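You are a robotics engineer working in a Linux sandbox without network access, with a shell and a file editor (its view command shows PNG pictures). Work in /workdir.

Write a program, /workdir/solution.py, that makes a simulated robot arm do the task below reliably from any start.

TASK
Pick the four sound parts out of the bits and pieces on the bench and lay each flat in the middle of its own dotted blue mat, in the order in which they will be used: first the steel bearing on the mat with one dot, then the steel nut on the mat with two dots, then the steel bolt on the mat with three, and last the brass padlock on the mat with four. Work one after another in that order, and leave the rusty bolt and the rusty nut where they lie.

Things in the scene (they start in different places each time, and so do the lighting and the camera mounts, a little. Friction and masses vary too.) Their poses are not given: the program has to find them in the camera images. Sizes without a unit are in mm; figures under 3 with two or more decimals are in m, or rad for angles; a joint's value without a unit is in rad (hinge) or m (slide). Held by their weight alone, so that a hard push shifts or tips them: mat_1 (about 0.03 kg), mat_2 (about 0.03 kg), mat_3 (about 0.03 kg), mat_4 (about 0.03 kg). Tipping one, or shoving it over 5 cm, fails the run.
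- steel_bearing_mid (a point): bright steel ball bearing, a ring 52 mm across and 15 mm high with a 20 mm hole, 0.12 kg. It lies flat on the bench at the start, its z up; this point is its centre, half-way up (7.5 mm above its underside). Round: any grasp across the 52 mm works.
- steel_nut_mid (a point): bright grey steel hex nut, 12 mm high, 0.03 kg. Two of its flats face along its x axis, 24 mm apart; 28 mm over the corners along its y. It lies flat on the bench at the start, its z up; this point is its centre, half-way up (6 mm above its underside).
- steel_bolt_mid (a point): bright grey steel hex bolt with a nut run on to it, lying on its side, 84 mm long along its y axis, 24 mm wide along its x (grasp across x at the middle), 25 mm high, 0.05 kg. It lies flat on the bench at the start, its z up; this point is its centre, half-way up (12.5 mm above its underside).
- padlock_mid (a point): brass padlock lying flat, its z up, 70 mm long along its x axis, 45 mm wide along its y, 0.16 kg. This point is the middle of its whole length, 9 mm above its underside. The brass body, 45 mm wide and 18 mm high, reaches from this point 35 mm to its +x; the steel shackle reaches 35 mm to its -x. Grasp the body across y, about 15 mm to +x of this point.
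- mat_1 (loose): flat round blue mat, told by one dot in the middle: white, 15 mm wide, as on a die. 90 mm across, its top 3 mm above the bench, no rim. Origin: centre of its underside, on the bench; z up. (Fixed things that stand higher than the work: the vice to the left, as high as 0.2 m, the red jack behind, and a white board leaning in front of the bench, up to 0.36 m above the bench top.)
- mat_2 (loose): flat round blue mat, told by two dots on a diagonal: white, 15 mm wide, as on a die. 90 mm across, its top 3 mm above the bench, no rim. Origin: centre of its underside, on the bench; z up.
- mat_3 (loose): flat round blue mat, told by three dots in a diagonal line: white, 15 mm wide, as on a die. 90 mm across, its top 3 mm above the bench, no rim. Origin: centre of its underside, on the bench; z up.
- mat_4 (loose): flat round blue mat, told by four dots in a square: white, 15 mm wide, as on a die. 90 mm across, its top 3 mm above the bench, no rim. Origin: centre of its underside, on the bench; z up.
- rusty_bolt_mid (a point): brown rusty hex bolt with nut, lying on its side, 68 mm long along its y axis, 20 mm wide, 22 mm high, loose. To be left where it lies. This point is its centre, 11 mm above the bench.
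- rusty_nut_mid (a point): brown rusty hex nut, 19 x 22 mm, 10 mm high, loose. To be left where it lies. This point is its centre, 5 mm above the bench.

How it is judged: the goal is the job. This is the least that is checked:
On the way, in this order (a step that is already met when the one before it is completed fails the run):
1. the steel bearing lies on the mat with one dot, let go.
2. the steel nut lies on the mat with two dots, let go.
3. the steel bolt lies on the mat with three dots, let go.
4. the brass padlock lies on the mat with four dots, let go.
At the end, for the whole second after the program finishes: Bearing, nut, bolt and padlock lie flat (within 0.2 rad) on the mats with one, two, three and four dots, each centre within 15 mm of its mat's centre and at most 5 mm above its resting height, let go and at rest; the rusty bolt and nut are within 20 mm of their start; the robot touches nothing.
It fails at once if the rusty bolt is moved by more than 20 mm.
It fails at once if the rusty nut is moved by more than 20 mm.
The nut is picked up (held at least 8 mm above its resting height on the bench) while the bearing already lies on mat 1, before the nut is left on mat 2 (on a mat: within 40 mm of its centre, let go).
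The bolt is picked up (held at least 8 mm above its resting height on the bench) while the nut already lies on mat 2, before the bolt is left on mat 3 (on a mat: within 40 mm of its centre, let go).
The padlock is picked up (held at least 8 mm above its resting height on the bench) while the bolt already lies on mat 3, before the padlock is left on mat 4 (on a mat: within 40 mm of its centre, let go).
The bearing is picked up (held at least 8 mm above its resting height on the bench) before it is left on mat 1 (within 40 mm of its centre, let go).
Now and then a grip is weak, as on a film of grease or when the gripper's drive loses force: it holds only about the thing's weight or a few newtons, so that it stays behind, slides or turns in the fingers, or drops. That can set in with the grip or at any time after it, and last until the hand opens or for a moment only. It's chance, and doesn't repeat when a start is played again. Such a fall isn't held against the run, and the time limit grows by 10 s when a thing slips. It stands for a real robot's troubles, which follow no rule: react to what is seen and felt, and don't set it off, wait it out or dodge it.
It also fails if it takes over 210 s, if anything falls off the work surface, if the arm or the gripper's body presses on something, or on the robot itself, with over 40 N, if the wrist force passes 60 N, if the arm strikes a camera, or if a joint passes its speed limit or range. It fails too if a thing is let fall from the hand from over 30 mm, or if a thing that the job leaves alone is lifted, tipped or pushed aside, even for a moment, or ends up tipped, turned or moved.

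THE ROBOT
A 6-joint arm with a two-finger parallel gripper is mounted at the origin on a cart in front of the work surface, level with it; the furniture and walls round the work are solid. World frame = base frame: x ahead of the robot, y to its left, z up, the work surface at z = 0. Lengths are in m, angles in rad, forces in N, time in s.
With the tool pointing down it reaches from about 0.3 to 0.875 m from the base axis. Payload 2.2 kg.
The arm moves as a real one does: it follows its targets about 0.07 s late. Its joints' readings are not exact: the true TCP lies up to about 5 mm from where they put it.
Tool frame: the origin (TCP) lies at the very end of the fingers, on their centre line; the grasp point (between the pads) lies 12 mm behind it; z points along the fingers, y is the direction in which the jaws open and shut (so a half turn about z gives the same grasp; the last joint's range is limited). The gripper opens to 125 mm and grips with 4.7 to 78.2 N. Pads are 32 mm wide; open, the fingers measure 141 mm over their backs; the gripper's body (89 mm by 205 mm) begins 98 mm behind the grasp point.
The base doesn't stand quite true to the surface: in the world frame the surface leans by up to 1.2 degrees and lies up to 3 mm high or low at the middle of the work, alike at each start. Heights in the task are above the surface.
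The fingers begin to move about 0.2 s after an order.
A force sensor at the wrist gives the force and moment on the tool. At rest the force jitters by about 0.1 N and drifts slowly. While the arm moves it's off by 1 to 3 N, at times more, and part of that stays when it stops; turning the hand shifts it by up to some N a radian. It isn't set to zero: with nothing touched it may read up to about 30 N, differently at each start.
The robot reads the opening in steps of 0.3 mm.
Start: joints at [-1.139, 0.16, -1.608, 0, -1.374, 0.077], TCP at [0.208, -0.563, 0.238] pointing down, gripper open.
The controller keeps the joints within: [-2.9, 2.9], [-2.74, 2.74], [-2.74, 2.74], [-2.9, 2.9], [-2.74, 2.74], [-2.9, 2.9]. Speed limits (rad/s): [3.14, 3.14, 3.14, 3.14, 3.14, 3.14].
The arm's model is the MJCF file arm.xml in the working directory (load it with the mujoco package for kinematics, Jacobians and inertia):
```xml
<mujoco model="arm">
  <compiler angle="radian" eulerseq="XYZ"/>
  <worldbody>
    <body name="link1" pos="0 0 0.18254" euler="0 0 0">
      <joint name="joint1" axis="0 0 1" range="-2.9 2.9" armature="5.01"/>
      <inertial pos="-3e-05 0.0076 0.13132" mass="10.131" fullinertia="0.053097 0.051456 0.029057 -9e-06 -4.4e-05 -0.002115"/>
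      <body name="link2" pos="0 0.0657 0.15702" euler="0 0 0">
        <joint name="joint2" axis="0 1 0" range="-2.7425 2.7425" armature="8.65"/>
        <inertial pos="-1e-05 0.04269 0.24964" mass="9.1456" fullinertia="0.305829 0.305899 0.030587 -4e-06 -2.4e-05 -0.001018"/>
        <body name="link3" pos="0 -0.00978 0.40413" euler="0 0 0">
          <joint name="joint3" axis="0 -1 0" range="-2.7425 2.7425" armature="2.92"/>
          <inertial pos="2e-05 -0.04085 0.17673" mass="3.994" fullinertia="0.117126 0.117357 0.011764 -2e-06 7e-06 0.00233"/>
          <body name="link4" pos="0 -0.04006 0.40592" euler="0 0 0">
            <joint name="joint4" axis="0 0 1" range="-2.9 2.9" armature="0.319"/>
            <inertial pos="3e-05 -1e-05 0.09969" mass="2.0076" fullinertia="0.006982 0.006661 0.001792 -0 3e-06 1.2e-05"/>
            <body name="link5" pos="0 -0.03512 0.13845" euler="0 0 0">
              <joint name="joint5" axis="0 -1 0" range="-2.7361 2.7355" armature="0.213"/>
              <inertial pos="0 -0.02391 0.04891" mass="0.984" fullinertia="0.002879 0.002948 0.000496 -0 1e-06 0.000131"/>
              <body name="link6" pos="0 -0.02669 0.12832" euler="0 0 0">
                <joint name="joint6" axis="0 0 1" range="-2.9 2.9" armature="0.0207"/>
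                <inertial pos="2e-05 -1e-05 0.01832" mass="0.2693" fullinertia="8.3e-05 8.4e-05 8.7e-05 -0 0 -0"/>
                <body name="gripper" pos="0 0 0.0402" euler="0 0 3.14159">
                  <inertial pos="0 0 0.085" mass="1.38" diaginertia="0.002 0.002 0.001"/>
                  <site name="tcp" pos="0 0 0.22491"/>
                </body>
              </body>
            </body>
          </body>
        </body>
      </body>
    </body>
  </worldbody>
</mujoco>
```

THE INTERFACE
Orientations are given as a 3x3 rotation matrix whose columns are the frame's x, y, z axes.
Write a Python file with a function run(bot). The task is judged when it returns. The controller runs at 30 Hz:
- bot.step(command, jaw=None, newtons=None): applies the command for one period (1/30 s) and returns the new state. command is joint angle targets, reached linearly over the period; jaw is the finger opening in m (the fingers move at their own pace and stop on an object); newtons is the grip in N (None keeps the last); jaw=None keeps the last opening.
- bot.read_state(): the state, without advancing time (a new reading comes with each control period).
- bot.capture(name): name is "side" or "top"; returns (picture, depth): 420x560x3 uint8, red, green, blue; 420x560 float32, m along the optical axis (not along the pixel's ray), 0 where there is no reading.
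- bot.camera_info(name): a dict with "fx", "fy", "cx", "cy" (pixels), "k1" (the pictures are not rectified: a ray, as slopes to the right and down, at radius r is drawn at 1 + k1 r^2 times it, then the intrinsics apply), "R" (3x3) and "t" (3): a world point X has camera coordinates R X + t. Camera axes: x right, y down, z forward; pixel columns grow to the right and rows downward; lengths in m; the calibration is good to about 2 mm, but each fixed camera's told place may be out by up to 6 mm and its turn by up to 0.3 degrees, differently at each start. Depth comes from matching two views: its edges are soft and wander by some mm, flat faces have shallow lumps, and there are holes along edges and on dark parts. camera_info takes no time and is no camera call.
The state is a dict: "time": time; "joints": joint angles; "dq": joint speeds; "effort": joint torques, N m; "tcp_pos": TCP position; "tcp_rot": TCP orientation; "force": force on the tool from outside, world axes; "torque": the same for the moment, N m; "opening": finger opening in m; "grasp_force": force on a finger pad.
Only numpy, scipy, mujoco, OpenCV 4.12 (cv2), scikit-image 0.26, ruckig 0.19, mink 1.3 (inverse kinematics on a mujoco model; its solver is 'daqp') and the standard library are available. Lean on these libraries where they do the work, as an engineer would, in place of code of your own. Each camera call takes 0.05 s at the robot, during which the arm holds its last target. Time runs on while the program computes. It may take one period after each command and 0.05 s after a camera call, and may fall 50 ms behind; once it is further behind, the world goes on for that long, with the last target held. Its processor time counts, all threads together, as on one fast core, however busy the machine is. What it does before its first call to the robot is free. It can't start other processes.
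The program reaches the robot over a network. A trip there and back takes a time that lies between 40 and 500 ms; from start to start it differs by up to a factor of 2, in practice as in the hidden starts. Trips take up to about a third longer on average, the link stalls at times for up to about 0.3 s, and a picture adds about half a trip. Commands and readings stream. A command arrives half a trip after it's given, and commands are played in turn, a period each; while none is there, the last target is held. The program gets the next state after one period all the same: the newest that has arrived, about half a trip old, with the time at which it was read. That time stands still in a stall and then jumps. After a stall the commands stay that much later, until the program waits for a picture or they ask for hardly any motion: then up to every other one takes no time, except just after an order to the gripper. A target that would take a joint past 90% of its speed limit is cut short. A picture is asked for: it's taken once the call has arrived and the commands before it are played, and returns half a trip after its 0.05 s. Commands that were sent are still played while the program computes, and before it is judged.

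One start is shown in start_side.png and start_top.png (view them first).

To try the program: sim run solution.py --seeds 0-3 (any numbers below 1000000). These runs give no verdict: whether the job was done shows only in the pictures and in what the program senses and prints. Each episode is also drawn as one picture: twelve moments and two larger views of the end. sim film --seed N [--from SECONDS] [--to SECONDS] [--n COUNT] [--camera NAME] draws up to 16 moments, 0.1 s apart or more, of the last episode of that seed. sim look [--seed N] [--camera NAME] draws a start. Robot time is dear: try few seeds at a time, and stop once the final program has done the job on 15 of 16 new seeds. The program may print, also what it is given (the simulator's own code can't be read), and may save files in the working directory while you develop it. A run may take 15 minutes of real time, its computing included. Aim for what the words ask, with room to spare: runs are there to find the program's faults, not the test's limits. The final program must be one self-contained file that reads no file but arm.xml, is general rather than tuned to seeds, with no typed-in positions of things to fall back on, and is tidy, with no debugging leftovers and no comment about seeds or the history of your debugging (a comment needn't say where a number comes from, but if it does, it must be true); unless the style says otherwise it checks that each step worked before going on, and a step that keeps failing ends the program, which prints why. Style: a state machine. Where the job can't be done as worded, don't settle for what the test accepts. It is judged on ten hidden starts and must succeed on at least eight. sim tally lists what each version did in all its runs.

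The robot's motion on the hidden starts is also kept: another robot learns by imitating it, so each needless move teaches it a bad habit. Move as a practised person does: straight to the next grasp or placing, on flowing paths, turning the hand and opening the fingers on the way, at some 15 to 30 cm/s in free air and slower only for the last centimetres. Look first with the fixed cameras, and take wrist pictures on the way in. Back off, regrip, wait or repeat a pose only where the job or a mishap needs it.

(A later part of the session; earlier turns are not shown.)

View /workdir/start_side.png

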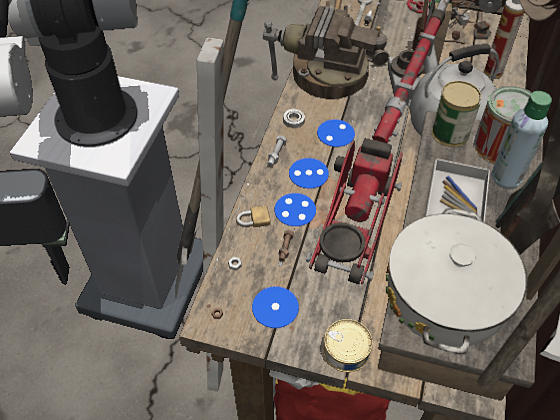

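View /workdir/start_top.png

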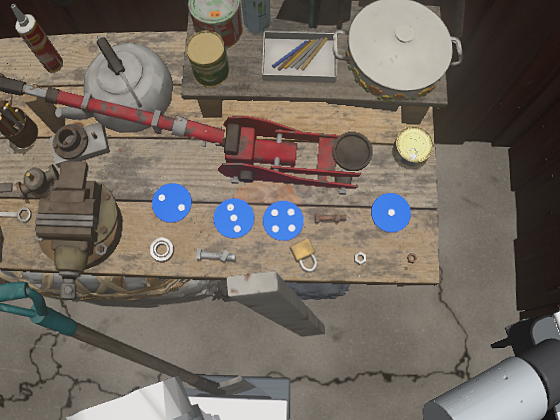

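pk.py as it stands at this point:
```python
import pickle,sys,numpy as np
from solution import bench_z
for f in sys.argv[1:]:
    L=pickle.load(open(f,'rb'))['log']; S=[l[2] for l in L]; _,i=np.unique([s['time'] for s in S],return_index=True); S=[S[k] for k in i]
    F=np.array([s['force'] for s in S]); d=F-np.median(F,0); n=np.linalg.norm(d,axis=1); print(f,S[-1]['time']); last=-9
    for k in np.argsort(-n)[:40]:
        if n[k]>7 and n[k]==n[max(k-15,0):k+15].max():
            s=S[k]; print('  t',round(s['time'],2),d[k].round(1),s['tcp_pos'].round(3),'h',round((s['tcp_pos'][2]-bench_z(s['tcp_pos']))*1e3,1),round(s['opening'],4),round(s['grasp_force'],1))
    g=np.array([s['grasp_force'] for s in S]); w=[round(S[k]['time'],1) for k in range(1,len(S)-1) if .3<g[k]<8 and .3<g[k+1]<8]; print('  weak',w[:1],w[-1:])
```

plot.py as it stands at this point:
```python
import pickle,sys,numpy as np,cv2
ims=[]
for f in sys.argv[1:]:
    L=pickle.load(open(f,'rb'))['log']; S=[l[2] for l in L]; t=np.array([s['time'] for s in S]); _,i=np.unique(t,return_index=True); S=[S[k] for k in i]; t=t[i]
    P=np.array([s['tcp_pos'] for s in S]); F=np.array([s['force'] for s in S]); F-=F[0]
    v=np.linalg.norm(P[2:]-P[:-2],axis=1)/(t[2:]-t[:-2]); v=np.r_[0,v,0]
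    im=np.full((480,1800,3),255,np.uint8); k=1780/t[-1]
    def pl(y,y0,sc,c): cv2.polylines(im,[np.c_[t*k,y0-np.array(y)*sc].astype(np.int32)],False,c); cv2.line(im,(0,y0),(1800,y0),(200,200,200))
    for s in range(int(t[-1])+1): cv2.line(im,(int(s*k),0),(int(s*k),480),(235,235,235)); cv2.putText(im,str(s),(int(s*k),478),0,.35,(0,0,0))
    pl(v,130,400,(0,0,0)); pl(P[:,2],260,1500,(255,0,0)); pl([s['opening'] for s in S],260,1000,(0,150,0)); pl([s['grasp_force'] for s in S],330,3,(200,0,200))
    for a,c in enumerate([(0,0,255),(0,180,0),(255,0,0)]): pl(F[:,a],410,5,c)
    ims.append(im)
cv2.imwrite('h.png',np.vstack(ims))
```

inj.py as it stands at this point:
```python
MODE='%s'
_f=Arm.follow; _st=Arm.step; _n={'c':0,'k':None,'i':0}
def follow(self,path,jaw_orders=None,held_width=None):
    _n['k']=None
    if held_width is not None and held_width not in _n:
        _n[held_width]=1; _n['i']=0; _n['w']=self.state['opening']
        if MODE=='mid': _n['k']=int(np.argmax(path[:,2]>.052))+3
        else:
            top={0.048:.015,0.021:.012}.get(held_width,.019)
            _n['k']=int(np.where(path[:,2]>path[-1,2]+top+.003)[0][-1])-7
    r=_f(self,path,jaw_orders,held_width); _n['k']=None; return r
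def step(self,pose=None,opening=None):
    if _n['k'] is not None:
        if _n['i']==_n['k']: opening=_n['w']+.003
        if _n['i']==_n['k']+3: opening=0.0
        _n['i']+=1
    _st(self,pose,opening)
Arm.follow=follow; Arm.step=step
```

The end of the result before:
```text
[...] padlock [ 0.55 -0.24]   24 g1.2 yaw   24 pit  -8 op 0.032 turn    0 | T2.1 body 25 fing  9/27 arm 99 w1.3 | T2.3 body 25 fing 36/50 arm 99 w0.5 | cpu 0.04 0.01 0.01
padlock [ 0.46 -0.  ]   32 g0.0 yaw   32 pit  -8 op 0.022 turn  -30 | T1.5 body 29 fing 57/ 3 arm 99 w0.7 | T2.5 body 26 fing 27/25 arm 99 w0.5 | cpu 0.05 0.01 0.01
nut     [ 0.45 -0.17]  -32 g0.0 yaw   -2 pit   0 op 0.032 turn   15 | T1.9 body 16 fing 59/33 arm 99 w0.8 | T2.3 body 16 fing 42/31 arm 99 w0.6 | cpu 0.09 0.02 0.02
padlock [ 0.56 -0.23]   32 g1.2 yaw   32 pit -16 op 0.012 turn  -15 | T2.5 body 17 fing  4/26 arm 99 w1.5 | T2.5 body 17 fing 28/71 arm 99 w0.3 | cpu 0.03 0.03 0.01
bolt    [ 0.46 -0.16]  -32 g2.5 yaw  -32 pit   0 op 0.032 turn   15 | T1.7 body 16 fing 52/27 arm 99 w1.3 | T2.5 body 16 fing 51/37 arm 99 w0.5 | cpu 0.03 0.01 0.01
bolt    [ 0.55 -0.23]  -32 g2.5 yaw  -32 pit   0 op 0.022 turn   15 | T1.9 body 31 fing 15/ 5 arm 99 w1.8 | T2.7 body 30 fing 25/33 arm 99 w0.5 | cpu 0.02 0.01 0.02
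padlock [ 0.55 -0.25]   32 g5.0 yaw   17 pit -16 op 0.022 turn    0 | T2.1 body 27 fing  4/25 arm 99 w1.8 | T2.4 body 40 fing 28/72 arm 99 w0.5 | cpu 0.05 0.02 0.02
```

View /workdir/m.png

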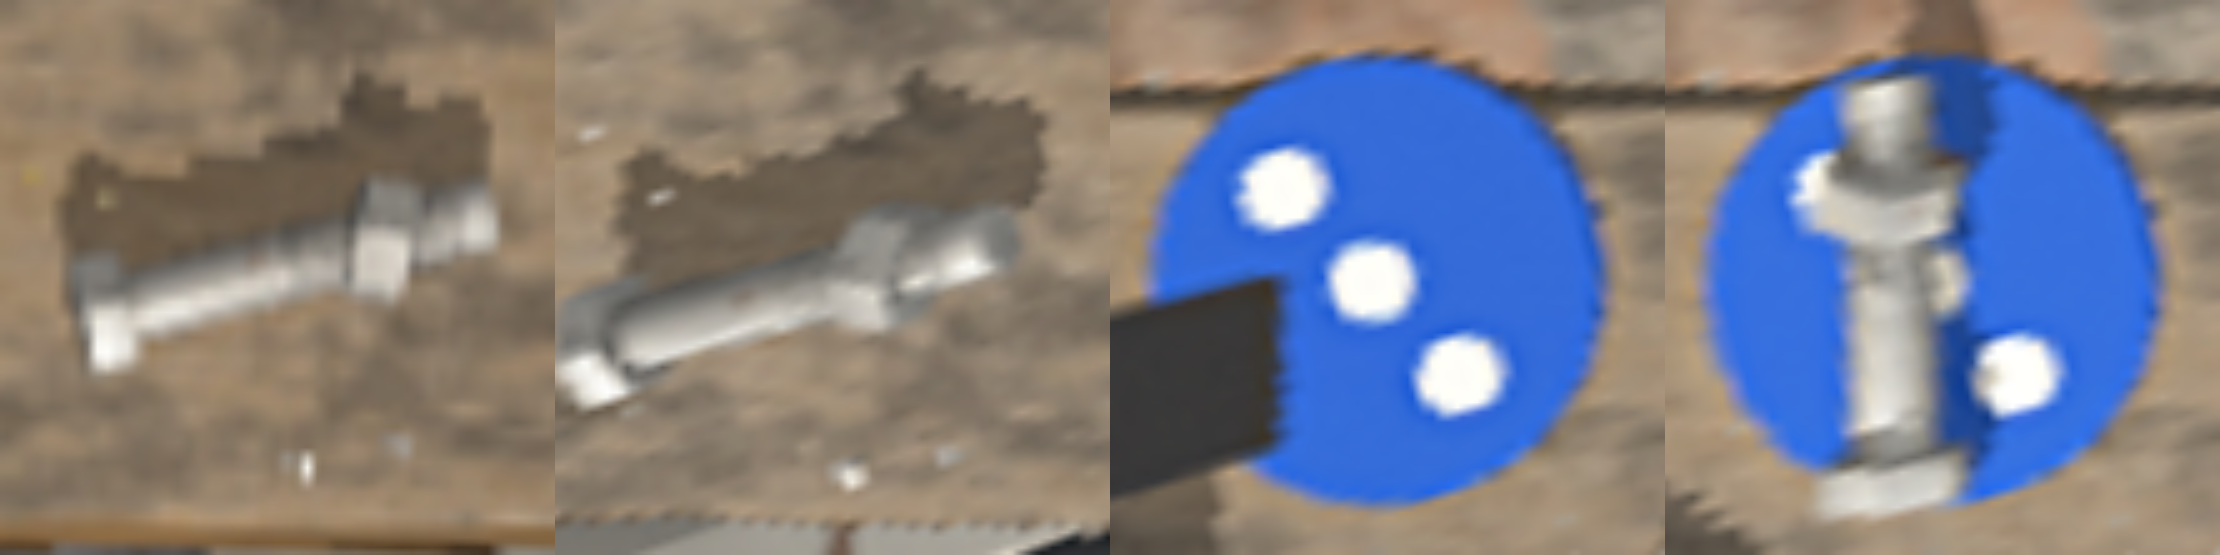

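```bash
cd /workdir; sed -i 's/if held_width is not None and held_width not in _n:/if held_width in (.048,.021,.011,.08,.042,.066) and held_width not in _n:/' inj.py; mv logs/* old/; sed 's/%s/mid/' inj.py > i1.py; python mkdev.py i1.py; sim run dev.py --seeds 110 | grep -v judge | cut -c1-150;  sed 's/%s/low/' inj.py > i1.py; python mkdev.py i1.py; sim run dev.py --seeds 112 | grep -v judge| cut -c1-150; python pk.py logs/*; python plot.py logs/*
```

View /workdir/h.png

```text
seed 110: ran (60.7 s, 2.38 s of it while the program computed)
  peaks (forces smoothed over 0.04 s; joint_speed as a share of its limit): {'wrist_N': 6.67, 'joint_speed': 0.45}
  printed:
       5.3 bearing at [ 0.462 -0.415] yaw 0 hand [-15.   0.] c0.0 width 0.0510 F 12.0 shift [-3.  2.]
       7.6 s  the bearing slipped out
       11.9 bearing at [ 0.492 -0.31 ] yaw 0 hand [15.  0.] c0.0 width 0.0519 F 12.0 shift [-3.  2.]
      14.7 s  laid the bearing
      17.6 s  the bearing is 1.6 mm off centre
       18.4 nut at [ 0.459 -0.302] yaw 19 hand [-11.   0.] c0.0 width 0.0236 F 12.0 shift [-3.1  1.8]
      20.9 s  the nut slipped out
       24.9 nut at [ 0.507 -0.201] yaw 1 hand [-29.   0.] c0.0 width 0.0236 F 12.0 shift [-3.1  1.8]
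      26.9 s  laid the nut
       30.1 bolt at [ 0.536 -0.248] yaw 343 hand [-17.   0.] c2.5 width 0.0835 F 12.0 shift [-3.1  1.8]
      32.5 s  the bolt slipped out
      33.3 s  the bearing is 1.6 mm off centre
       39.2 bolt at [ 0.566 -0.321] yaw 19 hand [19.  0.] c2.5 width 0.0838 F 12.0 shift [-3.1  1.8]
      41.7 s  laid the bolt
      44.5 s  the nut is 1.5 mm off centre
      44.5 s  the bolt is 0.9 mm off centre
       45.3 padlock at [ 0.453 -0.185] yaw 8 hand [8. 0.] c0.0 width 0.0448 F 12.0 shift [-2.9  2.2]
      47.5 s  the padlock slipped out
      48.0 s  the bearing is 0.5 mm off centre
      48.0 s  the nut is 2.6 mm off centre
       52.8 padlock at [ 0.474 -0.091] yaw 51 hand [-129.    0.] c0.0 width 0.0451 F 12.0 shift [-2.9  2.2]
      56.0 s  laid the padlock
      58.6 s  the padlock is 4.7 mm off centre
      58.6 s  all four parts lie on their mats
    logs/28295_2521.pkl
seed 110 drawn, picture: /workdir/pics/film_37_110.png
1 run
seed 112: ran (56.63 s, 1.56 s of it while the program computed)
  peaks (forces smoothed over 0.04 s; joint_speed as a share of its limit): {'wrist_N': 20.93, 'joint_speed': 0.46}
  printed:
       5.1 bearing at [ 0.475 -0.186] yaw 0 hand [0. 0.] c0.0 width 0.0513 F 12.0 shift [-3.  2.]
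       8.3 s  the bearing slipped out
       14.4 bearing at [0.584 0.122] yaw 0 hand [-45.   0.] c0.0 width 0.0513 F 12.0 shift [-3.  2.]
      16.1 s  laid the bearing
      19.2 s  the bearing is 3.6 mm off centre
       20.1 nut at [ 0.544 -0.245] yaw 33 hand [3. 0.] c0.0 width 0.0236 F 12.0 shift [-4.   0.4]
      23.0 s  the nut slipped out
      23.8 s  the bearing is 3.8 mm off centre
       26.9 nut at [ 0.564 -0.025] yaw 2 hand [-28.   0.] c0.0 width 0.0239 F 12.0 shift [-4.   0.4]
      28.3 s  laid the nut
      30.9 s  the nut is 0.6 mm off centre
       31.8 bolt at [0.454 0.002] yaw 23 hand [23.  0.] c2.5 width 0.0835 F 12.0 shift [-4.1  0.2]
      35.2 s  the bolt slipped out
       39.8 bolt at [ 0.578 -0.408] yaw 24 hand [24.  0.] c2.5 width 0.0835 F 12.0 shift [-4.1  0.2]
      41.5 s  laid the bolt
      43.9 s  the bolt is 0.8 mm off centre
       44.7 padlock at [ 0.458 -0.3  ] yaw 0 hand [0. 0.] c0.0 width 0.0451 F 11.9 shift [-4.5  0.5]
      47.4 s  the padlock slipped out
       51.2 padlock at [ 0.546 -0.135] yaw 0 hand [ 0. -8.] c0.0 width 0.0451 F 12.0 shift [-4.5  0.5]
      52.8 s  laid the padlock
      54.6 s  the nut is 0.6 mm off centre
      54.6 s  the padlock is 1.9 mm off centre
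      54.6 s  all four parts lie on their mats
    logs/28523_2547.pkl
seed 112 drawn, picture: /workdir/pics/film_38_112.png
1 run
logs/28295_2521.pkl 58.5583
  t 19.66 [-4.1 -7.9 -0.3] [ 0.478 -0.262  0.057] h 59.5 0.0236 12.0
  t 13.2 [ 0.3  6.8 -1.7] [ 0.501 -0.233  0.057] h 59.6 0.0519 12.0
  weak [] []
logs/28523_2547.pkl 54.5833
  t 22.5 [-5.6  2.1 21.8] [ 0.546 -0.031  0.013] h 14.4 0.0006 11.0
  t 46.89 [-3.4  2.2 17.1] [ 0.555 -0.146  0.019] h 20.9 0.0006 8.5
  t 7.82 [-3.8 -2.  16.2] [0.58  0.106 0.018] h 17.7 0.0006 8.1
  t 34.88 [-0.8 -3.8 13.8] [ 0.578 -0.389  0.022] h 25.2 0.0009 7.1
  weak [7.6] [46.8]
```

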